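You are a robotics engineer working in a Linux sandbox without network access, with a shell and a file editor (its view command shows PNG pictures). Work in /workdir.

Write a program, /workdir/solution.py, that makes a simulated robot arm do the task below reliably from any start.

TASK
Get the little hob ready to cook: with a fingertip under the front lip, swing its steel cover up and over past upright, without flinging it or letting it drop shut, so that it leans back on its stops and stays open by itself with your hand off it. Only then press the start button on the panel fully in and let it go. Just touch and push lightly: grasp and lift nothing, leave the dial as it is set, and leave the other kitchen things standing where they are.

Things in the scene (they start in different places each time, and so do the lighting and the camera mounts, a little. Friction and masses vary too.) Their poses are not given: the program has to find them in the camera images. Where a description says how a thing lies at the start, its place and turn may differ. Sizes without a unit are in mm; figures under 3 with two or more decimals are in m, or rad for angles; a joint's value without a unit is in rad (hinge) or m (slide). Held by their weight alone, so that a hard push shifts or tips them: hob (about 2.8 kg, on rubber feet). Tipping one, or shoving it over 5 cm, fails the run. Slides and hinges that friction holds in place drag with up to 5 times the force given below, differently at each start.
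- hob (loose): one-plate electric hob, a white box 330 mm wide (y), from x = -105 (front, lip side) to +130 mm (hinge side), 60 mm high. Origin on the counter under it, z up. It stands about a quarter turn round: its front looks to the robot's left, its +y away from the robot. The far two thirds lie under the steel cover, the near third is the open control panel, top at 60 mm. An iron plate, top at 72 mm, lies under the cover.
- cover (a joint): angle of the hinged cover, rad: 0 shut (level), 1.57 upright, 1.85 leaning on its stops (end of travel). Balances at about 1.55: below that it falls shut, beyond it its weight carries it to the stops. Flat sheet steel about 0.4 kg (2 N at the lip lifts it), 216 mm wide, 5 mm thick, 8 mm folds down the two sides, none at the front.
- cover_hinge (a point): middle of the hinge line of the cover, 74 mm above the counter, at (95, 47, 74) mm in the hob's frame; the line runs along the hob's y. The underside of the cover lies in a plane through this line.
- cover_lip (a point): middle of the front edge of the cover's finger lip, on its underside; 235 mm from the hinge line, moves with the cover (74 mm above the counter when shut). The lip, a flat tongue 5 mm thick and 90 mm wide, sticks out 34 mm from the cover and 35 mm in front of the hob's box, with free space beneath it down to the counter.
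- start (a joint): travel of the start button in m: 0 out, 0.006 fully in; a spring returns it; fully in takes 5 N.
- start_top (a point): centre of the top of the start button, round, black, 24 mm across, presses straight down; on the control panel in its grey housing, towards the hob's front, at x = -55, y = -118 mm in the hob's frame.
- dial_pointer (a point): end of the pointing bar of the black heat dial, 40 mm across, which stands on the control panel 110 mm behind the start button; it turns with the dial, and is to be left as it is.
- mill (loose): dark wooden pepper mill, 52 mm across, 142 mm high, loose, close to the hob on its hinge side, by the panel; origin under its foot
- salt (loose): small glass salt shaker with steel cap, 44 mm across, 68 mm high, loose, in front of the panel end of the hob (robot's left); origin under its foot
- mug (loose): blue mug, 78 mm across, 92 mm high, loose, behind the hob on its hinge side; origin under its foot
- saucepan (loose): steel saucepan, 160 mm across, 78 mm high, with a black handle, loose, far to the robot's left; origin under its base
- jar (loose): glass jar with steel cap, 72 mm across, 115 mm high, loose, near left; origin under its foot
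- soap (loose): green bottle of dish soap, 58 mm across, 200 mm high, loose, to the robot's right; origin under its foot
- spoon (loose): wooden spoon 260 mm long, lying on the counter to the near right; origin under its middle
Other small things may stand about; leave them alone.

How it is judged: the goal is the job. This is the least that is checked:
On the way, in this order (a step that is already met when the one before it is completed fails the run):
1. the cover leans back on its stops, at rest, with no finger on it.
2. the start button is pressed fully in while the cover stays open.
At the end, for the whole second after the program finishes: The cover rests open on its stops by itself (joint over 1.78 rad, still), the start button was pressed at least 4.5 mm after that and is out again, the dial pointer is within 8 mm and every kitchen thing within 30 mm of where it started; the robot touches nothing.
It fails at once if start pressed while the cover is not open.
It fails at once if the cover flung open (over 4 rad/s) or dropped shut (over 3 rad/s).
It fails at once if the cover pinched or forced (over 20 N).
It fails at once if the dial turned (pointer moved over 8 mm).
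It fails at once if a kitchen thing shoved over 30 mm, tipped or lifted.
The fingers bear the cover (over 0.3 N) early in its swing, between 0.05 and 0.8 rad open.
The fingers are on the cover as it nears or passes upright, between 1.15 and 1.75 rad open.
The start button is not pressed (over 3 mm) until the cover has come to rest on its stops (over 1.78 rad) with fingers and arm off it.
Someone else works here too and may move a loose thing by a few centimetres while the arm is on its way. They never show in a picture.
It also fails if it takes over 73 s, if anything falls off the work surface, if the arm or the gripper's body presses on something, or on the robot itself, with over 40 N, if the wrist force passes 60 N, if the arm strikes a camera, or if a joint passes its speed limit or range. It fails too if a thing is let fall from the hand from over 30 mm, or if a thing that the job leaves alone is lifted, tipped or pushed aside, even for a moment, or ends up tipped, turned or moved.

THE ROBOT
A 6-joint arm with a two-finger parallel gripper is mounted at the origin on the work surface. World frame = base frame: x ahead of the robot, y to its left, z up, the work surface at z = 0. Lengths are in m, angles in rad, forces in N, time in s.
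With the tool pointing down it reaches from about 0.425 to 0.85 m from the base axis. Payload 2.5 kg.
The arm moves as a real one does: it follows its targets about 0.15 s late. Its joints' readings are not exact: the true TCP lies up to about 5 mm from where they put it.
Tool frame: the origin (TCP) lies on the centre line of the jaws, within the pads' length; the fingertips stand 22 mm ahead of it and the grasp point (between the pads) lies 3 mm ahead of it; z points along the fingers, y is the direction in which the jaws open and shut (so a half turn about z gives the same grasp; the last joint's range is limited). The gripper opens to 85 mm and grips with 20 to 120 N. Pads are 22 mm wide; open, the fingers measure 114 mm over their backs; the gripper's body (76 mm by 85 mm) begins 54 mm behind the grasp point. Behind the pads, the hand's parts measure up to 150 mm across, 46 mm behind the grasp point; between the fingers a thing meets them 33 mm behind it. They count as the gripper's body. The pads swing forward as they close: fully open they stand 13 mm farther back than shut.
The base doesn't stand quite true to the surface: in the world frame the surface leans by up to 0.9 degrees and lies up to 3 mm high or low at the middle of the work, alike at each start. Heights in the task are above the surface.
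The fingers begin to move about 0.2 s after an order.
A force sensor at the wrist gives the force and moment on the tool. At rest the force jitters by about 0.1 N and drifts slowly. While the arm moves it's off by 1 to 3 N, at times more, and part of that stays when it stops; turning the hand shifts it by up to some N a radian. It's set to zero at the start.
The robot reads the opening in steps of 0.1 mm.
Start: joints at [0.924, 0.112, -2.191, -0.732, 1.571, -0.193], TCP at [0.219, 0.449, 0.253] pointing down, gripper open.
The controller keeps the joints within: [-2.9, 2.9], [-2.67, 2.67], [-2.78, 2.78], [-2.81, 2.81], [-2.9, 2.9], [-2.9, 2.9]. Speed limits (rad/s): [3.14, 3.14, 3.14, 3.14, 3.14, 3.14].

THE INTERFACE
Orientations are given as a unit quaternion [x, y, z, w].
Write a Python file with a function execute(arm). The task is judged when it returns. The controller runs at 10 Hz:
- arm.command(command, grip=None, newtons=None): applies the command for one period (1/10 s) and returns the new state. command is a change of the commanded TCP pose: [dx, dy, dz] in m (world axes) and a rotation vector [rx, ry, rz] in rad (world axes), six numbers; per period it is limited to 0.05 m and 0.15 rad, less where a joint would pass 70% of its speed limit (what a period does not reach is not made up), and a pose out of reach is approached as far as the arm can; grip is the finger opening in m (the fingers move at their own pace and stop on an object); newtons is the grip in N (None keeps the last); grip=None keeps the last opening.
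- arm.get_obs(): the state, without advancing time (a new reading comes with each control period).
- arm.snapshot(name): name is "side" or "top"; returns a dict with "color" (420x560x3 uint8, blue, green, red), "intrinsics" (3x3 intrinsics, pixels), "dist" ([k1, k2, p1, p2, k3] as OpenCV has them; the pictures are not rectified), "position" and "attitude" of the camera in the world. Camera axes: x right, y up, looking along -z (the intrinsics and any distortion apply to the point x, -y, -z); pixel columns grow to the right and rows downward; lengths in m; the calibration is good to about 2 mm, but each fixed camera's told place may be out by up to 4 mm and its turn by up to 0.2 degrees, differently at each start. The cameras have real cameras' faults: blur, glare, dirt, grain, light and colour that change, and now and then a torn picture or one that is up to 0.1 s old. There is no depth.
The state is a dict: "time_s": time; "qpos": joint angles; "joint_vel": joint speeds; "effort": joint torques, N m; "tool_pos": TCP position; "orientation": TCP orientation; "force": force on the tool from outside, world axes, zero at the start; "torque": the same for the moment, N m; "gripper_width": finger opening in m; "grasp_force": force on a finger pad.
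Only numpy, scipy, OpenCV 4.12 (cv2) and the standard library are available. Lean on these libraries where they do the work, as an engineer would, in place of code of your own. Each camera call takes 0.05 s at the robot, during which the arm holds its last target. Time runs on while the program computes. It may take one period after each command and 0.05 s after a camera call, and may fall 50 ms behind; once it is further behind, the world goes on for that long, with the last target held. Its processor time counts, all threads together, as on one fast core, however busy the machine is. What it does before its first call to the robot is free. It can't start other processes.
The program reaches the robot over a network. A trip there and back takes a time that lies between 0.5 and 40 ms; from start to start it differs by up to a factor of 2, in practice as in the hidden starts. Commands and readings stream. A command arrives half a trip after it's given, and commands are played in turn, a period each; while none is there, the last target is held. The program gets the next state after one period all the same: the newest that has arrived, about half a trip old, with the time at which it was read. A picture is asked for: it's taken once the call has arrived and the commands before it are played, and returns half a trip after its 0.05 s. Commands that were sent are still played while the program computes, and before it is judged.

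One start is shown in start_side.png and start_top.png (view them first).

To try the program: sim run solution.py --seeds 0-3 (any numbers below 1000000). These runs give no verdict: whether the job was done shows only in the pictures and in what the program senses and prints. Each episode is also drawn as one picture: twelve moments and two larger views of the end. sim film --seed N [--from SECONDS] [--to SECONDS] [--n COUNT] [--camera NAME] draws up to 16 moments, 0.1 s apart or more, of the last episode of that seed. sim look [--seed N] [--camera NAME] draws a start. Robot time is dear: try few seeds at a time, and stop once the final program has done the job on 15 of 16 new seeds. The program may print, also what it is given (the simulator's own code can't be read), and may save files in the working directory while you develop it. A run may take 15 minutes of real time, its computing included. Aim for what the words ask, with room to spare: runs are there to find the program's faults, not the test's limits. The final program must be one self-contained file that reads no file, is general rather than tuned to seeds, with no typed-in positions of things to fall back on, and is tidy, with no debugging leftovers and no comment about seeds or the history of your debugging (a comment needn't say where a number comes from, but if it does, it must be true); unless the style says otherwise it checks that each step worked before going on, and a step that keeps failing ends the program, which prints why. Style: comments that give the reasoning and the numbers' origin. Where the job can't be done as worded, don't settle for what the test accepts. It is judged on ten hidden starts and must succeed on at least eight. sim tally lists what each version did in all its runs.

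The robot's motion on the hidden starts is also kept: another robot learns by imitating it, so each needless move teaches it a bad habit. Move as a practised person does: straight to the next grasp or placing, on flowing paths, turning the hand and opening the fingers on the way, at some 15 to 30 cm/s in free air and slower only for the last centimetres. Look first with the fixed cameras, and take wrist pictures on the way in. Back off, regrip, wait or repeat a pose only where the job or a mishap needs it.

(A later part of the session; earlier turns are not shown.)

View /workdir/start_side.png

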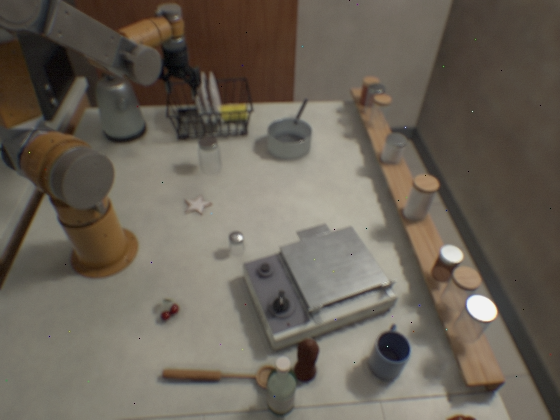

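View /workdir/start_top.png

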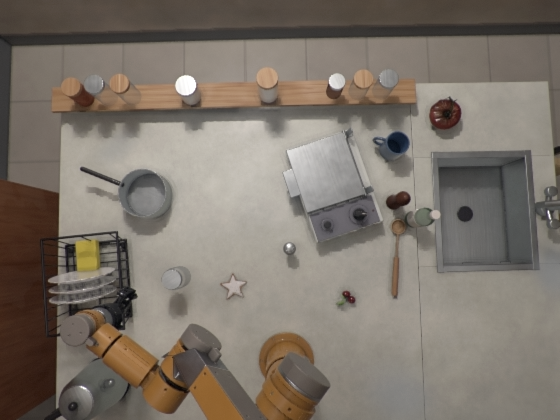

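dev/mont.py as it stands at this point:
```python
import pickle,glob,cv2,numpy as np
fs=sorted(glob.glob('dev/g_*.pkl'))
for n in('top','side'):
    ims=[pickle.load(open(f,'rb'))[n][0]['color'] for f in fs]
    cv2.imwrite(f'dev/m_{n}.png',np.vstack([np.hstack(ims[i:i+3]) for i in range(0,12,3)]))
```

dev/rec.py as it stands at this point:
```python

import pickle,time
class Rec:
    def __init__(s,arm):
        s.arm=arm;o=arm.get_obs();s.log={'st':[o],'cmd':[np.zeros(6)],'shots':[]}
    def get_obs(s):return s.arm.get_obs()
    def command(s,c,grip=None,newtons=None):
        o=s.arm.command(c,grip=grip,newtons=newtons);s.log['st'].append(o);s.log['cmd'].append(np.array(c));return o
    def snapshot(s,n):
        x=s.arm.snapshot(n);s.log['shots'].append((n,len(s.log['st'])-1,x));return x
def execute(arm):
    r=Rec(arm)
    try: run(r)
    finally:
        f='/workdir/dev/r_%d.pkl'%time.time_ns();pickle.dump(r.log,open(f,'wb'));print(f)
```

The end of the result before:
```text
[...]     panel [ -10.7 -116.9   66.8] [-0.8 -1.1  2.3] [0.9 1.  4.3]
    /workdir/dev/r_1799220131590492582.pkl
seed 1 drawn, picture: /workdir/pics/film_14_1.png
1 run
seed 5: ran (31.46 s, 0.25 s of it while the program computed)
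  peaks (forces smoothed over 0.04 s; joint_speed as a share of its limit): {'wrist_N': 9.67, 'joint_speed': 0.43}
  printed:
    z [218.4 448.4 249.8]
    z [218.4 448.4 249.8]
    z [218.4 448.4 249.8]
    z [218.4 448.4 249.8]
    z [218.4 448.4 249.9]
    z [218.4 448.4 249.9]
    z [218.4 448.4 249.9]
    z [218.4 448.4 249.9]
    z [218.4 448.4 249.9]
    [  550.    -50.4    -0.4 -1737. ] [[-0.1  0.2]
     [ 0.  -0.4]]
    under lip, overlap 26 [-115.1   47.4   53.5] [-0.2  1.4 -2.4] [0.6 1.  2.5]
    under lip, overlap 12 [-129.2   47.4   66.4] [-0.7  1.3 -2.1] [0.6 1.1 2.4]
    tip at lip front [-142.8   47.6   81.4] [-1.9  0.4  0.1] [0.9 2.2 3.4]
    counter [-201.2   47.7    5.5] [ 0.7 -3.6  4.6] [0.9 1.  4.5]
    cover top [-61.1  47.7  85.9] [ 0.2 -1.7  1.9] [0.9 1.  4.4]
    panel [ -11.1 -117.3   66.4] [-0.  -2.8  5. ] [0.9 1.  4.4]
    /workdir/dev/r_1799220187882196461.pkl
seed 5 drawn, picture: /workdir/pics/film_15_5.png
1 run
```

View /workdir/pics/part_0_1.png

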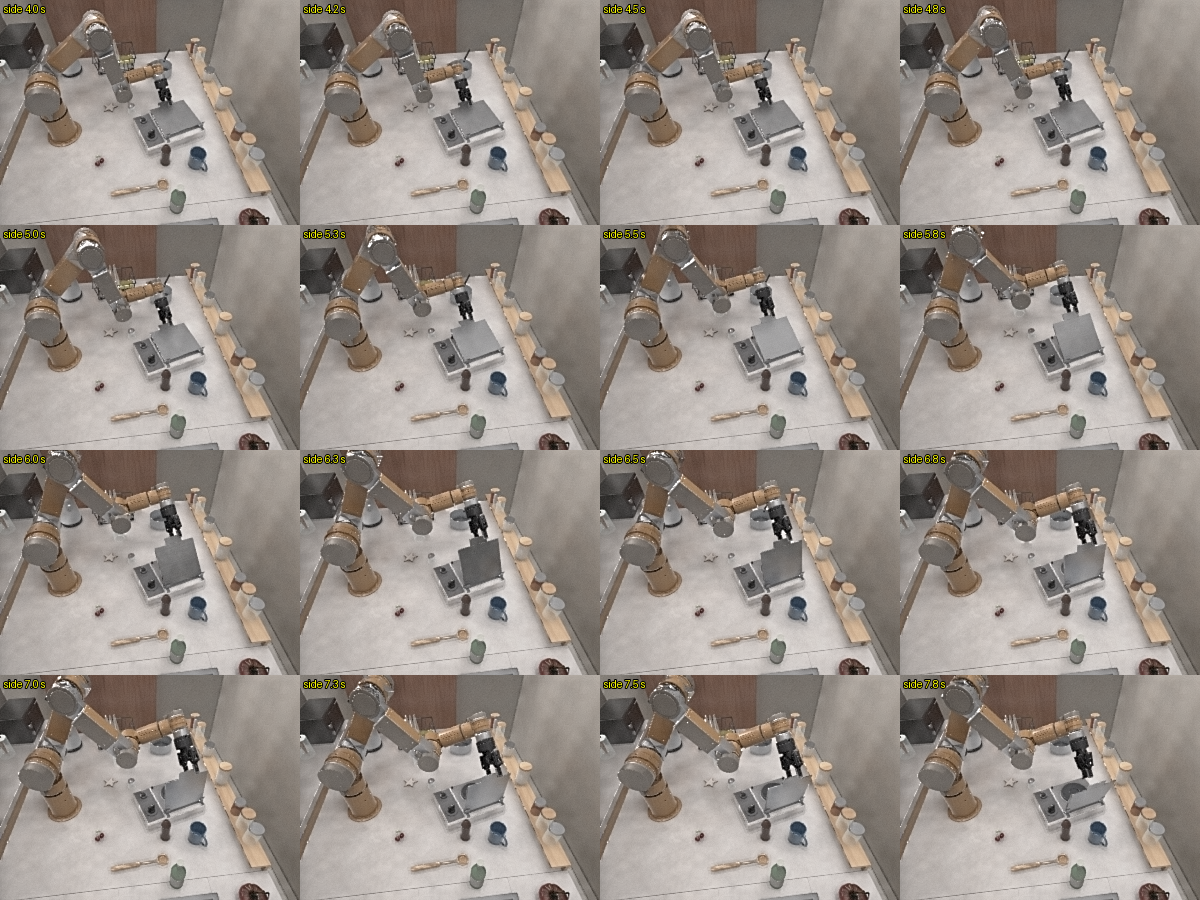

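```bash
cd /workdir; cat > dev/fk.py <<'E'
import pickle,glob,numpy as np
from scipy.optimize import least_squares
from scipy.spatial.transform import Rotation as R
np.set_printoptions(precision=3,suppress=True,linewidth=200)
S=[o for f in sorted(glob.glob('dev/r_*.pkl'))[:3] for o in pickle.load(open(f,'rb'))['st'][::3]]
def parts(q,g):
    d1,a2,a3,d4,d5,d6,r0=g
    er=np.array([np.cos(q[0]),np.sin(q[0]),0]);et=np.array([-er[1],er[0],0]);ez=np.array([0,0,1.])
    u=lambda a:np.sin(a)*er+np.cos(a)*ez
    w1=d1*ez+r0*er+a2*u(q[1])+a3*u(q[1]-q[2])+d4*et;p=q[1]-q[2]+q[3]
    w2=w1+d5*u(p);z=u(p+np.pi/2)*np.sin(q[4])-et*np.cos(q[4])
    return w1,w2,w2+d6*z,z
r=least_squares(lambda g:np.concatenate([parts(o['qpos'],g)[2]-o['tool_pos'] for o in S]),[.15,.4,.4,.1,.1,.25,0]);g=r.x;print(g,np.abs(r.fun).max())
for x,y,yaw in[(.65,.14,-30),(.65,.14,30),(.62,.08,-30),(.65,-.17,-30),(.65,-.17,30),(.53,0,30),(.53,0,-30),(.50,0,0),(.53,.14,30)]:
    Rz=R.from_euler('z',yaw-90,degrees=True);print(x,y,yaw)
    for nm,p,al in[('entry',(-.122,.047,.04),50),('mid',(-.06,.047,.23),50),('end',(.12,.047,.29),50),('btn',(-.055,-.118,.076),90)]:
        a=np.radians(al);z=Rz.apply([np.cos(a),0,-np.sin(a)]);yt=Rz.apply([np.sin(a),0,np.cos(a)])
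        T=Rz.apply(p)+[x,y,0]+(-.009*z+.0425*yt if al<90 else -.022*z)
        f=lambda q:np.r_[parts(q,g)[2]-T,parts(q,g)[3]-z]
        s=least_squares(f,np.radians([10,45,-110,-70,50]));print('  ',nm,np.degrees(s.x).round(),'err %.4f'%np.abs(s.fun).max(),'w1',parts(s.x,g)[0])
E
python3 dev/fk.py
```

```text
[0.314 0.354 0.302 0.096 0.227 0.211 0.   ] 1.0669415351216571e-10
0.65 0.14 -30
   entry [15. 87. -0. 34. 63.] err 0.0089 w1 [0.608 0.262 0.351]
   mid [12. 66. -8. 45. 61.] err 0.0000 w1 [0.581 0.221 0.537]
   end [  1.  31. -68.  15.  57.] err 0.0000 w1 [0.477 0.103 0.576]
   btn [  14.   43. -107.  -60.   90.] err 0.0000 w1 [0.355 0.19  0.309]
0.65 0.14 30
   entry [ 24.  61. -92. -68.  50.] err 0.0000 w1 [0.369 0.271 0.217]
   mid [ 19.  39. -92. -50.  51.] err 0.0000 w1 [0.394 0.237 0.39 ]
   end [  5.  43. -80. -53.  54.] err 0.0000 w1 [0.483 0.136 0.409]
   btn [   4.   37. -126.  -73.   90.] err 0.0000 w1 [0.294 0.114 0.309]
0.62 0.08 -30
   entry [ 12.  68. -41.  10.  61.] err 0.0000 w1 [0.582 0.217 0.346]
   mid [  8.  48. -46.  24.  60.] err 0.0000 w1 [0.546 0.174 0.53 ]
   end [ -4.  24. -80.   6.  55.] err 0.0000 w1 [0.442 0.063 0.563]
   btn [   9.   39. -118.  -67.   90.] err 0.0000 w1 [0.321 0.15  0.309]
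0.65 -0.17 -30
   entry [ -6.  66. -54. -11.  54.] err 0.0000 w1 [0.592 0.03  0.308]
   mid [-11.  47. -56.   2.  53.] err 0.0000 w1 [ 0.56  -0.007  0.487]
   end [-24.  34. -76. -15.  50.] err 0.0000 w1 [ 0.479 -0.11   0.505]
   btn [ -16.   40. -117.  -67.   90.] err 0.0000 w1 [ 0.357 -0.002  0.309]
0.65 -0.17 30
   entry [  -4.   69. -104. -109.   58.] err 0.0000 w1 [0.371 0.068 0.139]
   mid [  -9.   42. -106.  -86.   60.] err 0.0000 w1 [0.408 0.031 0.32 ]
   end [-20.  50. -76. -69.  66.] err 0.0000 w1 [ 0.518 -0.09   0.363]
   btn [ -29.   38. -123.  -71.   90.] err 0.0000 w1 [ 0.322 -0.071  0.309]
0.53 0 30
   entry [  15.   60. -126. -108.   52.] err 0.0000 w1 [0.241 0.165 0.188]
   mid [   9.   26. -128.  -81.   53.] err 0.0000 w1 [0.272 0.137 0.359]
   end [  -8.   31. -111.  -79.   60.] err 0.0000 w1 [0.377 0.042 0.381]
   btn [ -15.   34. -153.  -97.   90.] err 0.0000 w1 [0.182 0.049 0.309]
0.53 0 -30
   entry [  7.  51. -81. -15.  59.] err 0.0000 w1 [0.485 0.153 0.337]
   mid [  2.  29. -82.   4.  57.] err 0.0000 w1 [0.448 0.114 0.519]
   end [ -13.   10. -104.  -10.   52.] err 0.0000 w1 [0.35  0.017 0.54 ]
   btn [   1.   34. -140.  -83.   90.] err 0.0000 w1 [0.228 0.101 0.309]
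0.5 0 0
   entry [  14.   46. -113.  -58.   51.] err 0.0000 w1 [0.331 0.178 0.28 ]
   mid [   8.   18. -113.  -35.   50.] err 0.0000 w1 [0.323 0.139 0.451]
   end [ -11.   15. -118.  -52.   51.] err 0.0000 w1 [0.327 0.032 0.449]
   btn [  -6.   34. -156. -100.   90.] err 0.0000 w1 [0.156 0.079 0.309]
0.53 0.14 30
   entry [  29.   53. -115.  -78.   50.] err 0.0000 w1 [0.257 0.253 0.233]
   mid [  23.   25. -115.  -56.   50.] err 0.0000 w1 [0.278 0.222 0.402]
   end [   6.   28. -108.  -65.   54.] err 0.0000 w1 [0.363 0.132 0.412]
   btn [   5.   33. -149.  -92.   90.] err 0.0000 w1 [0.174 0.11  0.309]
```

```bash
cd /workdir; cat > solution.py <<'E'
"""Swing the hob's cover open with a fingertip, then press its start button.

The hob is found by fitting its known edges to the pictures of the two fixed cameras. The open
hand slips its lower fingertip under the lip and carries it round the hinge to just past upright,
from where the cover's weight takes it to the stops. The fingers shut on the way to the button,
a picture confirms that the cover is open, and the button is pressed by feel.

Lengths are in m. Figures are from the task's description unless a comment says otherwise.
A hob pose is (x, y, yaw) in the world.
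"""
import cv2
import numpy as np
from scipy.interpolate import BPoly
from scipy.optimize import least_squares
from scipy.spatial.transform import Rotation, Slerp

MM = 1e-3
UP = np.array([0.0, 0.0, 1.0])
TRIES = 3                    # per step; three swings and three presses fit into the 73 s

# ---- The hob, in its own frame ----
HINGE = np.array([95, 47, 74]) * MM
LIP_RADIUS = 235 * MM
BUTTON = np.array([-55, -118, 82]) * MM   # the height was measured by touch
ON_STOPS = 1.78              # rad; the cover counts as open beyond this
PANEL_CORNERS = [(-100, -161), (115, -161), (115, -71), (-100, -71), (-100, -161)]
# The grey panel above was measured in rectified pictures; it is listed anticlockwise. The cover
# is 216 wide about y = 47, with a lip 90 wide and 34 long. Its hinge edge is too cluttered to use.
COVER_CORNERS = [(90, 155), (-106, 155), (-106, 92), (-140, 92),
                 (-140, 2), (-106, 2), (-106, -61), (90, -61)]
PANEL_TOP, COVER_TOP = 60, 79            # mm, as the corners are

# ---- The robot ----
PERIOD = 0.1
NEAR_REACH, FAR_REACH = 0.425, 0.85
WRIST_TO_TIP = 0.233         # last wrist axis to the shut fingertips, fitted to joint readings
OPEN, SHUT = 85 * MM, 0.0
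TIP_SHUT, TIP_OPEN = 22 * MM, 9 * MM      # fingertips ahead of the TCP
PAD_WIDTH = 22 * MM
COUNTER = 2 * MM             # commanded height at which a fingertip meets the counter, by touch
ACCELERATION = 0.5           # m/s^2: free-air speed is reached in about half a second
FREE_SPEED, NEAR_SPEED = 0.28, 0.10

# ---- The swing ----
# The finger points 50 degrees down: shallow enough to hook the lip, and steep enough for the
# knuckle behind it to clear the saucepan's rim (78 mm high) from about 6 cm before the lip.
PITCH = np.radians(50)
TIP_RADIUS = LIP_RADIUS - 17 * MM         # halfway along the 35 mm that the lip overhangs
# Sliding in on that slope to 35 mm beneath the lip, the pad passes its edge 12 mm clear: twice
# the error that the cameras and the arm showed when the lip was probed by touch.
ENTRY_DEPTH = 35 * MM
RUN_IN = 80 * MM             # the slide begins 2 cm above the cover, wherever the hob now stands
RELEASE = 1.68               # rad; 28 mm of fingertip travel past the balance, 37 short of the stops


class Failure(Exception):
    """A step keeps failing; the message says why."""


# ======================================== Seeing ========================================

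def to_world(pose, points):
    """Points of the hob's frame in the world."""
    return points @ Rotation.from_euler("z", pose[2]).as_matrix().T + [pose[0], pose[1], 0]


def outline(corners, height):
    """The lines, as pairs of end points, that join corners given in mm."""
    points = np.array([(x, y, height) for x, y in corners]) * MM
    return np.stack([points[:-1], points[1:]], axis=1)


class Edges:
    """Straight edges of the hob, cut into pieces of about 3 cm that are sought one by one."""

    def __init__(self, panel=True, cover_angle=None):
        self.lines = list(outline(PANEL_CORNERS, PANEL_TOP)) if panel else []
        # The panel is always darker than its white surround. The steel mirrors the lamps and
        # may be darker or brighter than what lies beside it.
        self.dark_inside = [True] * len(self.lines)
        if cover_angle is not None:
            turn = Rotation.from_euler("y", cover_angle).as_matrix()
            cover = (outline(COVER_CORNERS, COVER_TOP) - HINGE) @ turn.T + HINGE
            self.lines += list(cover)
            self.dark_inside += [False] * len(cover)
        counts = [max(1, round(np.linalg.norm(b - a) / 0.03)) for a, b in self.lines]
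        # Eight samples to a piece; the ends are left out, as blur rounds the corners.
        self.pieces = np.concatenate([np.linspace(a, b, 8 * n + 4)[2:-2].reshape(n, 8, 3)
                                      for (a, b), n in zip(self.lines, counts)])
        self.signed = np.repeat(self.dark_inside, counts)


class View:
    """An undistorted picture in log brightness, where an edge is as strong in shade as in light."""

    def __init__(self, arm, name, frames=1):
        shots = [arm.snapshot(name) for _ in range(frames)]
        shot = shots[0]
        self.name = name
        # A median of three frames drops a torn one and thins the grain.
        greys = np.sort([cv2.cvtColor(s["color"], cv2.COLOR_BGR2GRAY) for s in shots], axis=0)
        grey = cv2.undistort(greys[frames // 2].astype(np.float32), shot["intrinsics"], shot["dist"])
        self.image = np.log(cv2.GaussianBlur(grey, (0, 0), 0.6) + 10)
        turn = np.diag([1, -1, -1]) @ Rotation.from_quat(shot["attitude"]).as_matrix().T
        self.matrix = shot["intrinsics"] @ np.c_[turn, -turn @ shot["position"]]

    def project(self, points):
        h = points @ self.matrix[:, :3].T + self.matrix[:, 3]
        return h[..., :2] / h[..., 2:]

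    def plan(self, pose, height, cell, half):
        """The level plane at `height` as seen from above, square to `pose` and centred on it."""
        corner = to_world(pose, np.array([-half * cell, -half * cell, height]))
        axes = Rotation.from_euler("z", pose[2]).as_matrix()[:, :2] * cell
        homography = self.matrix @ np.vstack([np.c_[axes, corner], [0, 0, 1]])
        return cv2.warpPerspective(self.image, homography, (2 * half + 1,) * 2,
                                   flags=cv2.INTER_LINEAR | cv2.WARP_INVERSE_MAP,
                                   borderMode=cv2.BORDER_REPLICATE)

    def seek(self, edges, pose, shift, reach):
        """The strongest step in brightness within `reach` pixels across each piece of edge.

        Returns the step's pixel, the piece's normal, the distance along it, and whether a step
        was found. `shift` is the camera's calibration error in pixels.
        """
        pixels = self.project(to_world(pose, edges.pieces)) + shift
        along = pixels[:, -1] - pixels[:, 0]
        normal = np.c_[-along[:, 1], along[:, 0]] / np.linalg.norm(along, axis=1)[:, None]
        steps = np.arange(-reach - 0.75, reach + 0.8, 0.25)
        grid = (pixels[:, :, None] + steps[:, None] * normal[:, None, None]).astype(np.float32)
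        samples = cv2.remap(self.image, grid.reshape(len(grid), -1, 2), None, cv2.INTER_CUBIC)
        profile = samples.reshape(grid.shape[:3]).mean(axis=1)
        rise = profile[:, 6:] - profile[:, :-6]           # over 1.5 pixels, about the blur
        rise = np.where(edges.signed[:, None], rise, np.abs(rise))
        offset = steps[3:-3][rise.argmax(axis=1)]
        found = (rise.max(axis=1) > 0.02) & (np.abs(offset) < reach)    # a step of 2 % or more
        return pixels.mean(axis=1) + offset[:, None] * normal, normal, offset, found

    def support(self, edges, pose, shift):
        """Share of the pieces seen within a pixel of their place; by chance it is about 1/4."""
        _, _, offset, found = self.seek(edges, pose, shift, 4)
        return np.mean(found & (np.abs(offset) <= 1))


def search(views, edges, around, span, turn):
    """The best pose of level edges on a grid of 4 mm and 3 degrees, +-span, +-turn degrees."""
    cell = 4 * MM                                         # a little over a pixel
    free, rim = round(span / cell), 45                    # the rim holds the hob's own 165 mm
    best_votes, best_pose = -1, None
    for yaw in around[2] + np.radians(np.arange(-turn, turn + 1, 3)):
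        frame = np.array([around[0], around[1], yaw])
        votes = np.zeros((2 * free + 1,) * 2, np.float32)
        for view in views:
            slopes = {}
            for height in {a[2] for a, _ in edges.lines}:
                plan = view.plan(frame, height, cell, free + rim)
                slopes[height] = [cv2.Sobel(plan, -1, 1 - k, k, scale=0.25) for k in (0, 1)]
            for (a, b), signed in zip(edges.lines, edges.dark_inside):
                dx, dy = np.round((b - a)[:2] / cell).astype(int).tolist()
                u, v = np.round((a + b)[:2] / 2 / cell).astype(int) + rim
                slope = cv2.blur(slopes[a[2]][0 if dy else 1], (abs(dx) or 1, abs(dy) or 1))
                outward = slope[v:v + len(votes), u:u + len(votes)] * (1 if dy > dx else -1)
                # Capped, so that many faint edges outvote one strong one.
                strength = np.clip(outward if signed else np.abs(outward), 0, 0.2)
                votes += np.sqrt(strength * abs(dx + dy))
        _, most, _, (u, v) = cv2.minMaxLoc(votes)
        if most > best_votes:
            place = to_world(frame, np.array([u - free, v - free, 0]) * cell)
            best_votes, best_pose = most, np.array([place[0], place[1], yaw])
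    return best_pose


def fit(views, edges, pose, shifts, slack):
    """Refine the pose and the cameras' shifts, which may stray by about `slack` pixels."""
    middles = edges.pieces.mean(axis=1)

    def residuals(unknowns, seen):
        world = to_world(unknowns[:3], middles)
        rows = [weight * np.sum((view.project(world) + shift - pixel) * normal, axis=1)
                for view, shift, (pixel, normal, weight)
                in zip(views, unknowns[3:].reshape(-1, 2), seen)]
        # The weak pull towards the grid's pose only matters where no edge is seen.
        return np.concatenate(rows + [(unknowns[3:] - np.ravel(shifts)) / slack,
                                      (unknowns[:3] - pose) / 0.02])

    unknowns = np.append(pose, shifts)
    for reach in (4, 3, 2, 2):
        seen = []
        for view, shift in zip(views, unknowns[3:].reshape(-1, 2)):
            pixel, normal, offset, found = view.seek(edges, unknowns[:3], shift, reach)
            # True edges scatter by up to half a pixel; those far off may be shadows.
            seen.append((pixel, normal, found / np.hypot(0.5, 2 * offset / reach)))
        unknowns = least_squares(residuals, unknowns, args=(seen,), method="lm", ftol=1e-3).x
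    return unknowns[:3], unknowns[3:].reshape(-1, 2)


class Hob:
    """Where the hob stands and how far its cover is open, as the cameras last saw it."""

    CAMERAS = ("top", "side")
    SEEN = 0.5               # support that counts as seen: twice what chance gives

    def __init__(self, arm):
        self.arm = arm
        self.cover_angle = 0.0
        edges = Edges(cover_angle=0.0)
        # Anywhere in the arm's reach, and up to 45 degrees off its quarter turn.
        middle = np.array([(NEAR_REACH + FAR_REACH) / 2, 0, -np.pi / 2])
        for _ in range(TRIES):
            views = [View(arm, name, frames=3) for name in self.CAMERAS]
            # Each camera is out by about a pixel (3 mm); the fit shares that between the two.
            self.pose, shifts = fit(views, edges, search(views, edges, middle, 0.3, 45),
                                    np.zeros((2, 2)), slack=1.0)
            self.shifts = dict(zip(self.CAMERAS, shifts))
            if self.support(views, edges, self.pose) >= self.SEEN:
                return
        raise Failure("the hob, with its cover shut, is not to be found in the pictures")

    def support(self, views, edges, pose):
        """Support in the better view: glare or the arm may spoil the other."""
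        return max(view.support(edges, pose, self.shifts[view.name]) for view in views)

    def measure(self, views, edges):
        """Pose and cover angle near the last pose, or None if the pictures don't show them."""
        shifts = [self.shifts[view.name] for view in views]
        pose, _ = fit(views, edges, search(views, edges, self.pose, 0.08, 15), shifts, slack=0.01)
        # Let go, the cover can only stay shut, or near upright and beyond.
        angles = np.append(0, np.arange(1.37, 1.92, 0.03))
        covers = [Edges(panel=False, cover_angle=angle) for angle in angles]
        scores = [self.support(views, cover, pose) for cover in covers]
        if min(self.support(views, edges, pose), max(scores)) < self.SEEN:
            return None
        return pose, angles[np.argmax(scores)]

    def look_again(self, expect_open):
        """Bring pose and cover angle up to date: someone may have moved the hob.

        One picture from the side, where the arm hides nothing, hardly slows the hand. Only if it
        shows something unexpected does the hand wait for a careful look with both cameras.
        """
        edges = Edges(cover_angle=0.0 if self.cover_angle == 0 and not expect_open else None)
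        seen = self.measure([View(self.arm, "side")], edges)
        if seen is not None:
            pose, angle = seen
            moved = np.linalg.norm(to_world(pose, edges.pieces) - to_world(self.pose, edges.pieces),
                                   axis=-1).max()
            if moved < 4 * MM and (angle > ON_STOPS) == expect_open:
                self.cover_angle = angle
                return
        for _ in range(TRIES):
            seen = self.measure([View(self.arm, name, frames=3) for name in self.CAMERAS], edges)
            if seen is not None:
                self.pose, self.cover_angle = seen
                return
        raise Failure("the hob and its cover can no longer be made out in the pictures")

    def place(self, points):
        """Points of the hob's frame as the arm is to be commanded to them."""
        return to_world(self.pose, points) + COUNTER * UP


# ======================================== Moving ========================================

def curve(*controls):
    """Points along the Bezier curve with these control points."""
    return BPoly(np.array(controls)[:, None], [0, 1])(np.linspace(0, 1, 100))


class Hand:
    """Keeps the commanded pose and moves it along paths."""

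    def __init__(self, arm):
        self.arm = arm
        self.state = arm.get_obs()
        self.position = np.array(self.state["tool_pos"])
        self.rotation = Rotation.from_quat(self.state["orientation"])
        self.speed = 0.0

    def step(self, position, rotation, grip=None):
        move, turn = position - self.position, (rotation * self.rotation.inv()).as_rotvec()
        self.state = self.arm.command(np.append(move, turn), grip=grip)
        self.position, self.rotation = position, rotation
        self.speed = np.linalg.norm(move) / PERIOD

    def follow(self, path, speed, rotation=None, end_speed=0.0, grip=None, limit=10.0):
        """Run along `path` at `speed` (one, or one per point), turning and gripping on the way.

        If the force changes by over `limit` N (motion alone accounts for about 3), the hand
        goes back the way it came, which also lowers a cover it bears, and returns False.
        """
        rotation = self.rotation if rotation is None else rotation
        lengths = np.linalg.norm(np.diff(path, axis=0), axis=1)
        s = np.append(0, np.cumsum(lengths))
        v = np.minimum(speed, np.sqrt(np.minimum(self.speed ** 2 + 2 * ACCELERATION * s,
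                                                 end_speed ** 2 + 2 * ACCELERATION * (s[-1] - s))))
        t = np.append(0, np.cumsum(2 * lengths / (v[1:] + v[:-1])))
        # The eased turn peaks at 1.5 times its mean rate; 0.12 rad a period is within the limit.
        angle = (rotation * self.rotation.inv()).magnitude()
        periods = int(np.ceil(max(t[-1] / PERIOD, 1.5 * angle / 0.12)))
        turn = Slerp([0, 1], Rotation.concatenate([self.rotation, rotation]))
        force = np.array(self.state["force"])
        trail = []
        for share in np.arange(1, periods + 1) / periods:
            trail.append((self.position, self.rotation))
            at = np.interp(share * t[-1], t, s)
            # The fingers wait for the first 3 cm, so as to be clear of what they are leaving.
            self.step(np.array([np.interp(at, s, axis) for axis in path.T]),
                      turn(share ** 2 * (3 - 2 * share)), grip if at > 0.03 else None)
            if np.linalg.norm(self.state["force"] - force) > limit:
                for position, turned in reversed(trail):
                    self.step(position, turned)
                self.speed = 0.0
                return False
        return True


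# ======================================== The job ========================================

def hooking(hob):
    """The hand's rotation for the swing, and the way from its TCP to the hooking fingertip.

    The jaws open upwards, so the hand's body rides 4 cm above the lower pad, whose face lies
    flat to the lip's edge. The hand is swung about the jaw axis until it points square to the
    arm. That keeps the long wrist link level, where it would else dip among the kitchen
    things or, on a hob turned the other way, run out of reach.
    """
    heading = Rotation.from_euler("z", hob.pose[2])
    slope = heading.apply([np.cos(PITCH), 0, -np.sin(PITCH)])
    jaws = heading.apply([np.sin(PITCH), 0, np.cos(PITCH)])
    outward = hob.place(HINGE - [LIP_RADIUS, 0, 0]) * [1, 1, 0]
    fingers = np.cross(jaws, outward)
    fingers *= np.sign(fingers @ slope) / np.linalg.norm(fingers)
    across = np.cross(jaws, fingers)
    # So swung, one corner of the pad leads its middle down the slope.
    lead = PAD_WIDTH / 2 * abs(across @ slope) * slope
    return (Rotation.from_matrix(np.c_[across, jaws, fingers]),
            TIP_OPEN * fingers - OPEN / 2 * jaws + lead)


def plan_swing(hob):
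    """Hand rotation, the slope to come down, and the swing's TCP path with its speeds."""
    rotation, to_tip = hooking(hob)
    start = hob.cover_angle
    # A cover that has stuck past upright is pushed on, but never into its stops.
    angles = np.linspace(start - ENTRY_DEPTH / TIP_RADIUS, np.clip(start + 0.1, RELEASE, 1.8), 200)
    # At a fixed radius the lip slips towards the fingertip, never up the pad, where it could jam.
    arc = HINGE + TIP_RADIUS * np.c_[-np.cos(angles), np.zeros_like(angles), np.sin(angles)]
    # Slow to meet the lip, and slow again over the top: at 0.08 m/s the cover leaves the finger
    # at under 0.4 rad/s, so that it comes to the stops by its own weight only.
    speeds = np.interp(angles, [0.0, 0.3, 1.2, 1.5], [0.08, 0.2, 0.2, 0.08])
    back = Rotation.from_euler("z", hob.pose[2]).apply([-np.cos(PITCH), 0, np.sin(PITCH)])
    return rotation, back, hob.place(arc) - to_tip, speeds


def swing_cover(hand, hob):
    """Put a fingertip under the lip and carry it over the top; False if the way was blocked."""
    rotation, back, path, _ = plan_swing(hob)
    # Keep above the tallest things (200 mm) until the way leads down the slope.
    aloft = np.append(hand.position[:2], max(hand.position[2], 0.25))
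    way = curve(hand.position, aloft, path[0] + 0.22 * back, path[0] + RUN_IN * back)
    if not hand.follow(way, FREE_SPEED, rotation, end_speed=NEAR_SPEED, grip=OPEN):
        return False
    hob.look_again(expect_open=False)
    if hob.cover_angle > ON_STOPS:
        return True
    rotation, back, path, speeds = plan_swing(hob)
    # The doubled control point brings the finger onto the slope of a hob that has been moved.
    gate = path[0] + 0.8 * RUN_IN * back
    return (hand.follow(curve(hand.position, gate, gate, path[0]), NEAR_SPEED, rotation, limit=6.0)
            and hand.follow(path, speeds))


def pressing(hob):
    """The hand's rotation for the press, and its TCP as the shut fingertips meet the button."""
    top = hob.place(BUTTON)
    radius = np.hypot(top[0], top[1])
    # Straight down; over a button too near the base for that, the wrist leans outwards.
    lean = np.arcsin(max(0, NEAR_REACH - radius) / WRIST_TO_TIP)
    rotation = (Rotation.from_rotvec(lean * np.cross(UP, top) / radius)
                * Rotation.from_euler("xz", [np.pi, hob.pose[2] + np.pi / 2]))
    return rotation, top - rotation.apply([0, 0, TIP_SHUT])


def go_over_button(hand, hob):
    """Draw back level from the cover, then come down to 4 cm over the button, fingers shut."""
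    rotation, touch = pressing(hob)
    clear = (hand.position + touch) / 2
    clear[2] = hand.position[2]
    way = curve(hand.position, clear, touch + 0.12 * UP, touch + 0.04 * UP)
    if not hand.follow(way, FREE_SPEED, rotation, end_speed=NEAR_SPEED, grip=SHUT):
        raise Failure("something is in the way between the cover and the button")


def open_cover(hand, hob):
    """Open the cover. This ends over the button, with the cover seen resting on its stops."""
    for _ in range(TRIES):
        if not swing_cover(hand, hob):
            why = "the hand met resistance on its way"
            hob.look_again(expect_open=False)
        else:
            go_over_button(hand, hob)
            hob.look_again(expect_open=True)
            if hob.cover_angle > ON_STOPS:
                return
            why = f"it stands at {hob.cover_angle:.2f} rad after the swing"
        print(f"The cover is not open: {why}.")
    raise Failure(f"the cover will not open: {why}")


def push_home(hand, floor):
    """Push down to a hard stop, but not below `floor`; the springy travel felt before the stop.

    Measured on the button: 1.5 N as it starts to move, 5 N when home, then some 20 N per mm.
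    The arm runs on for a quarter of a second, so the steps shrink as the force grows.
    """
    heights, forces = [], []
    load = 0.0
    while hand.position[2] > floor:
        expected = hand.position[2] > floor + 7 * MM      # lower down, a miss meets the housing
        step = np.interp(load, [1.0, 4.0], [1.0, 0.3]) if expected else 0.3
        hand.step(hand.position - step * MM * UP, hand.rotation)
        heights.append(hand.state["tool_pos"][2])
        forces.append(hand.state["force"][2])
        # The sensor drifts: its zero is taken from the first steps, which are still in the air.
        loads = np.array(forces) - np.median(forces[:5])
        load = loads[-1]
        if load > 7.0:                                    # 2 N more than the spring can give
            last_free = np.flatnonzero(loads < 0.8)[-1]
            return (heights[last_free] + heights[last_free + 1]) / 2 - heights[-1]
    return 0.0


def press_button(hand, hob):
    """Press the button home and let it go."""
    for _ in range(TRIES):
        rotation, touch = pressing(hob)
        # Feel from 5 mm above the button (the counter leans) to 5 mm below its 6 mm of travel.
        gate = touch + 0.025 * UP
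        way = curve(hand.position, gate, gate, touch + 5 * MM * UP)
        travel = 0.0
        if hand.follow(way, NEAR_SPEED, rotation, end_speed=0.01):
            travel = push_home(hand, touch[2] - 11 * MM)
            hand.follow(curve(hand.position, touch + 0.05 * UP), 0.15, limit=np.inf)
        if travel >= 5 * MM:                              # the 6 mm are felt to within 1 mm
            print(f"The cover is open, and the button went in {travel / MM:.1f} mm to its stop.")
            return
        print(f"The button was felt to go in only {travel / MM:.1f} mm.")
        hob.look_again(expect_open=True)
        if hob.cover_angle <= ON_STOPS:
            raise Failure("the cover has left its stops, so start must not be pressed")
    raise Failure("the start button will not go fully in")


def execute(arm):
    cv2.setNumThreads(1)     # all threads' time counts, so more of them gain nothing
    try:
        hob = Hob(arm)
        hand = Hand(arm)
        open_cover(hand, hob)
        press_button(hand, hob)
    except Failure as failure:
        print(f"Stopped: {failure}.")
E
cat > dev/mk.sh <<'E'
sed 's/^def execute(arm)/def run(arm)/' solution.py > dev/try.py
cat >> dev/try.py <<'F'
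_m=Hob.measure
def _mm(s,views,edges):
    r=_m(s,views,edges)
    s.arm.log.setdefault('pose',s.pose);s.arm.log['shifts']=s.shifts;s.arm.log.setdefault('poses',[]).append(s.pose)
    if r is None: print('measure',len(views),None)
    else: print('measure',len(views),(s.pose*[1e3,1e3,57.3]).round(),((r[0]-s.pose)*[1e3,1e3,57.3]).round(1),round(r[1],2),'sup %.2f %.2f'%(s.support(views,edges,r[0]),s.support(views,Edges(False,r[1]),r[0])))
    return r
Hob.measure=_mm
F
cat dev/rec.py >> dev/try.py
E
cat > dev/t2.py <<'E'
import sys;sys.path.insert(0,'.')
from solution import *
import pickle,glob,time
cv2.setNumThreads(1);np.set_printoptions(precision=2,suppress=True,linewidth=200)
class A:
    def __init__(s,d):s.d=d
    def snapshot(s,n):return s.d[n][0]
for f in sorted(glob.glob('dev/g_*.pkl')):
    d=pickle.load(open(f,'rb'));t=time.time();h=Hob(A(d));t1=time.time()
    v=View(A({'side':d['side'][1:]}),'side');r=h.measure([v],Edges(cover_angle=0));t2=time.time()
    print(h.pose*[1e3,1e3,57.3],np.ravel(list(h.shifts.values())),(r[0]-h.pose)*[1e3,1e3,57.3],r[1],(h.measure([v],Edges())[0]-h.pose)*[1e3,1e3,57.3],round(t1-t,2),round(t2-t1,3))
E
python3 dev/t2.py
```

```text
[ 604.62 -137.   -111.23] [-0.13 -0.55 -0.78  0.03] [-0.55 -0.41 -0.56] 0.0 [-0.06  1.48 -0.22] 0.33 0.048
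[574.71 -31.96 -73.81] [-0.22  0.78  0.61  2.51] [ 0.1  -0.16 -0.09] 0.0 [0.02 3.07 0.19] 0.32 0.05
Traceback (most recent call last):
  File "/workdir/dev/t2.py", line 11, in <module>
    print(h.pose*[1e3,1e3,57.3],np.ravel(list(h.shifts.values())),(r[0]-h.pose)*[1e3,1e3,57.3],r[1],(h.measure([v],Edges())[0]-h.pose)*[1e3,1e3,57.3],round(t1-t,2),round(t2-t1,3))
                                                                                                     ~~~~~~~~~~~~~~~~~~~~~~^^^
TypeError: 'NoneType' object is not subscriptable
```

```bash
cd /workdir; cat > dev/t3.py <<'E'
exec(open('dev/t2.py').read().split('for f in')[0])
for f in sorted(glob.glob('dev/g_*.pkl')):
    d=pickle.load(open(f,'rb'));h=Hob(A(d));E=Edges()
    for k in (0,1):
        v=View(A({'side':d['side'][k:]}),'side');p=search([v],E,h.pose,.08,15);q,_=fit([v],E,p,[h.shifts['side']],.01)
        print((p-h.pose)*[1e3,1e3,57.3],(q-h.pose)*[1e3,1e3,57.3],'%.2f %.2f'%(h.support([v],E,q),h.support([v],E,h.pose)),(v.seek(E,h.pose,h.shifts['side'],4)[2]*4).astype(int))
E
python3 dev/t3.py
```

```text
[-3.73  1.45  0.  ] [-0.11  1.37 -0.33] 1.00 1.00 [ 0  1  1  1  1  2  3 -3 -4 -3 -2  1  1  0  0 -1 -1  0  0  1]
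[-3.73  1.45  0.  ] [-0.06  1.48 -0.22] 1.00 1.00 [ 0  1  1  1  1  2  3 -3 -4 -3 -3  1  1  0  0 -1 -1  1  0  1]
[ 1.12 -3.84  0.  ] [0.27 2.3  0.11] 1.00 0.85 [-1  0 -1 -2 -2 -2 -1 -5 -5 -5  2  2  1  1  2  1  1  0  0  0]
[ 1.12 -3.84  0.  ] [0.02 3.07 0.19] 1.00 0.85 [-1  0 -1 -2 -2 -2 -2 -5 -6 -5  2  2  1  1  2  1  1  0  0  1]
[17.43 22.98  9.  ] [15.68 21.15  9.55] 0.25 0.60 [ -1   0   0   1   0   0   0   0  -1   0 -16  13  12  12  11  11  11  -1 -12  -3]
[17.43 22.98  9.  ] [15.63 21.12  9.55] 0.25 0.60 [ -1   0   0   1   0   0  -1   0  -2   0 -16  13  12  12  11  11  11  -1 -12  -4]
[ 0.  0. -3.] [ 0.4   4.06 -0.39] 0.95 0.85 [ 1  1  1  1  1  1  2 -7 -8 -8  0  1  0  2  1 -1  0  0  0  3]
[ 0.  0. -3.] [ 0.48  4.03 -0.41] 0.95 0.85 [ 1  1  1  1  1  1  1 -7 -8 -8  0  1  0  2  1 -1  0  0  0  2]
[20.47 14.86  3.  ] [22.15 13.25  2.84] 0.35 0.55 [  1   1   0   1   0 -16   0  -5  -4  -4  16  16  16  16  16  16  16  -2  -2  -2]
[22.01 21.06  6.  ] [24.14 18.12  4.92] 0.40 0.50 [  1   1   1   1   0 -16   0  -5  -5  -4  16  16  16  16  16  16  16  -1  -2  -1]
[1.15 3.83 0.  ] [0.26 2.82 0.31] 1.00 0.95 [ 0  1  1  1  0  1  0 -4 -5 -4  1  0  1 -2 -2  1 -3  0  2  0]
[1.15 3.83 0.  ] [0.9  3.31 0.31] 0.95 0.85 [  0   0   0   0   0  -1   0  -4  -5  -5   3  -2   1   0   0   1  -4   1 -14   0]
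[0.8  7.96 0.  ] [0.43 5.39 0.11] 0.95 0.85 [ 0  0  0  0  0 -1  0 -7 -9 -8 -1  0 -1 -1 -1  0 -1 -1  1  2]
[0.8  7.96 0.  ] [0.46 5.55 0.09] 0.95 0.85 [ 0  0  0  0  0 -1  0 -8 -9 -8 -1  0 -1 -1  0  0 -1  2  1  2]
[15.65  8.67  0.  ] [14.66  7.83 -0.41] 0.50 0.55 [  3   4  -1   0  -3  -2  -2 -13 -11  -9   0  16  16  16  16  16  16   2   0   3]
[15.65  8.67  0.  ] [14.37  7.22 -0.72] 0.50 0.55 [  3   4  -1   0  -4  -2  -3 -13 -11  -9   0  16  16  16  16  16  16   2   0   3]
[0. 0. 0.] [-0.24  4.22  0.33] 0.95 0.80 [  0   0   0  -1  -1  -1  -1  -6  -9  -8   1   1   0   0   0  -1  -1   1 -13   2]
[0. 0. 0.] [-0.27  4.22  0.32] 0.95 0.80 [ -1   0   0  -2  -2  -2  -1  -6  -9  -8   0   1   0   0   0   0  -1   1 -13   2]
[-4.   -0.02  0.  ] [ 0.1   3.4  -0.17] 0.95 0.85 [-1 -2 -1 -2 -3 -2 -1 -5 -4 -6 -3 -1 -1 -1  0  0 -1  1 -1  9]
[-4.   -0.02  0.  ] [ 0.11  3.21 -0.21] 0.95 0.85 [-1 -2 -1 -2 -2 -1 -1 -5 -4 -6 -2 -1 -1 -1 -1  0 -1  1 -1  9]
[4.24 7.87 0.  ] [ 0.39  3.96 -0.07] 1.00 0.85 [-3 -1 -1  1 -3 -1 -2 -6 -6 -5  0  0 -1 -1  0  0 -1  0  0  1]
[4.24 7.87 0.  ] [ 0.39  4.25 -0.06] 1.00 0.85 [-3 -1 -1 -2 -3 -1 -1 -6 -6 -5  0  0 -1 -1  0  0 -1  0  0  1]
[-0.66  7.97  0.  ] [-0.07  5.77  0.  ] 0.90 0.85 [ -1  -1   0   0  -2  -2  -1  -7  -8 -10  -1   0   0   0   0   0   0   1   1   1]
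[-0.66  7.97  0.  ] [-0.02  5.57  0.01] 0.90 0.85 [ -1  -1   0   0  -2  -2  -1  -7  -8 -10   0   0   0   0   0   0   0   1   0   1]
```

```bash
cd /workdir; python3 - <<'E'
s=open('solution.py').read()
s=s.replace('''PANEL_TOP, COVER_TOP = 60, 79            # mm, as the corners are
''','''PANEL_TOP, COVER_TOP = 60, 79            # mm, as the corners are
REAR_RIM = 5 * MM            # the panel's rear edge shows this much higher, by the side view's parallax
''')
s=s.replace('''        self.lines = list(outline(PANEL_CORNERS, PANEL_TOP)) if panel else []
''','''        self.lines = []
        if panel:
            self.lines += list(outline(PANEL_CORNERS, PANEL_TOP))
            self.lines[1] += REAR_RIM * UP
''')
open('solution.py','w').write(s)
E
python3 dev/t3.py | awk 'NR%2'; sh dev/mk.sh; for s in 2 4 7 27; do sim run dev/try.py --seeds $s; done; sim tally | tail -3
```

```text
[-3.73  1.45  0.  ] [-0.51  0.05 -0.28] 1.00 1.00 [ 0  1  1  1  2  2  3  0 -1  0 -2  0  1  1  0 -1 -1  2  1  2]
[ 1.11 -3.84  0.  ] [0.6  1.26 0.21] 1.00 1.00 [ 0  0 -1 -2 -2 -2 -1 -1 -1 -1  2  2  1  1  2  1  0  0  0  0]
[17.38 23.02  9.  ] [15.46 19.75  9.39] 0.30 0.55 [ -1   0   0   1   0   0   0   2   0   2   4  13  12  12  11  11  11   1 -10 -16]
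[0.67 3.94 0.  ] [-0.04  1.41  0.01] 1.00 1.00 [ 1  1  2  1  1  1  2 -2 -3 -3  0  1  0  2  0 -1  0  0 -1  2]
[20.49 14.84  3.  ] [22.39 10.77  2.54] 0.40 0.60 [  1   1   0   1   0 -16  -1  -1  -1   0  16  16  16  16  16  16  16  -2  -2  -2]
[1.15 3.83 0.  ] [-0.23  1.46  0.29] 1.00 0.95 [  1   1   1   1   0   1  -1   0  -2   0   1   0   1  -3  -2   2  -3   1 -16   1]
[0.41 3.98 0.  ] [-0.04  1.48  0.1 ] 1.00 1.00 [ 0  0  0  0  0 -1  0 -2 -3 -2 -1  0 -1 -1 -1 -1 -2 -2  0  2]
[15.82  4.66  0.  ] [14.68  2.08 -0.32] 0.60 0.60 [ 3  4  0  0 -3 -2 -2 -7 -5 -3  0 16 16 16 16 16 16  1 -1  2]
[-3.55 -4.41  0.  ] [-0.02  2.24  0.34] 0.95 0.95 [  0   0   0  -1  -1  -1  -1  -1  -3  -3   1   1   0   0   0  -1  -1   0 -13   1]
[-4.   -0.02  0.  ] [ 0.16  0.65 -0.05] 0.95 0.95 [-1 -2 -1 -2 -3 -2 -1 -1  0 -2 -2 -1 -1  0  0  0 -1  2  0  9]
[4.12 3.88 0.  ] [ 0.17  0.34 -0.06] 1.00 1.00 [-3 -1 -1  1 -3 -1 -1 -2 -1  0  0  0 -1 -1  0  0 -1  0  0  1]
[-0.33  3.99  0.  ] [ 0.13  1.85 -0.03] 1.00 0.95 [-1 -1  0  0 -2 -2 -1 -2 -3 -5 -1  0  0  0  0  0  0  1  0  0]
seed 2: ran (11.14 s, 0.24 s of it while the program computed)
  peaks (forces smoothed over 0.04 s; joint_speed as a share of its limit): {'wrist_N': 2.81, 'joint_speed': 0.23}
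  printed:
    measure 1 [ 587.    1. -102.] [ 0.7 -0.2  0. ] 0.0 sup 0.74 0.91
    measure 1 None
    measure 2 None
    measure 2 None
    measure 2 None
    Stopped: the hob and its cover can no longer be made out in the pictures.
    /workdir/dev/r_1799220690282344394.pkl
seed 2 drawn, picture: /workdir/pics/film_16_2.png
1 run
seed 4: ran (13.27 s, 0.15 s of it while the program computed)
  peaks (forces smoothed over 0.04 s; joint_speed as a share of its limit): {'wrist_N': 9.56, 'joint_speed': 0.22}
  printed:
    measure 1 [ 594. -106. -107.] [-0.1 -0.3 -0. ] 0.0 sup 0.81 0.70
    measure 1 [ 594. -106. -107.] [-0.3  1.1  0.3] 1.82 sup 0.90 0.83
    The cover is open, and the button went in 6.7 mm to its stop.
    /workdir/dev/r_1799220753839118595.pkl
seed 4 drawn, picture: /workdir/pics/film_17_4.png
1 run
seed 7: ran (12.83 s, 0.11 s of it while the program computed)
  peaks (forces smoothed over 0.04 s; joint_speed as a share of its limit): {'wrist_N': 9.65, 'joint_speed': 0.23}
  printed:
    measure 1 [579. 143. -88.] [-0.3  0.9  0.1] 0.0 sup 0.84 1.00
    measure 1 [579. 143. -88.] [-1.2  2.7  0.3] 1.82 sup 0.95 0.57
    The cover is open, and the button went in 5.8 mm to its stop.
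    /workdir/dev/r_1799220809287968561.pkl
seed 7 drawn, picture: /workdir/pics/film_18_7.png
1 run
seed 27: ran (14.07 s, 0.39 s of it while the program computed)
  peaks (forces smoothed over 0.04 s; joint_speed as a share of its limit): {'wrist_N': 2.07, 'joint_speed': 0.32}
  printed:
    measure 1 [ 558.  -83. -121.] [-0.9  0.8  0. ] 0.0 sup 0.84 0.91
    measure 1 None
    measure 2 None
    measure 2 None
    measure 2 [ 558.  -83. -121.] [-22.2  16.4   1.3] 1.46 sup 0.50 0.65
    The cover is not open: it stands at 1.46 rad after the swing.
    measure 1 None
    measure 2 None
    measure 2 None
    measure 2 None
    Stopped: the hob and its cover can no longer be made out in the pictures.
    /workdir/dev/r_1799220889461517464.pkl
seed 27 drawn, picture: /workdir/pics/film_19_27.png
1 run
version 4, dev/cal.py: 2 runs, on seeds 1,5; peak wrist force 10 N, highest fall 0 mm, largest shift of a thing to be left alone 0 mm
version 5, dev/try.py: 4 runs, on seeds 2,4,7,27; peak wrist force 10 N, highest fall 0 mm, largest shift of a thing to be left alone 0 mm
The program as it stands hasn't run.
```

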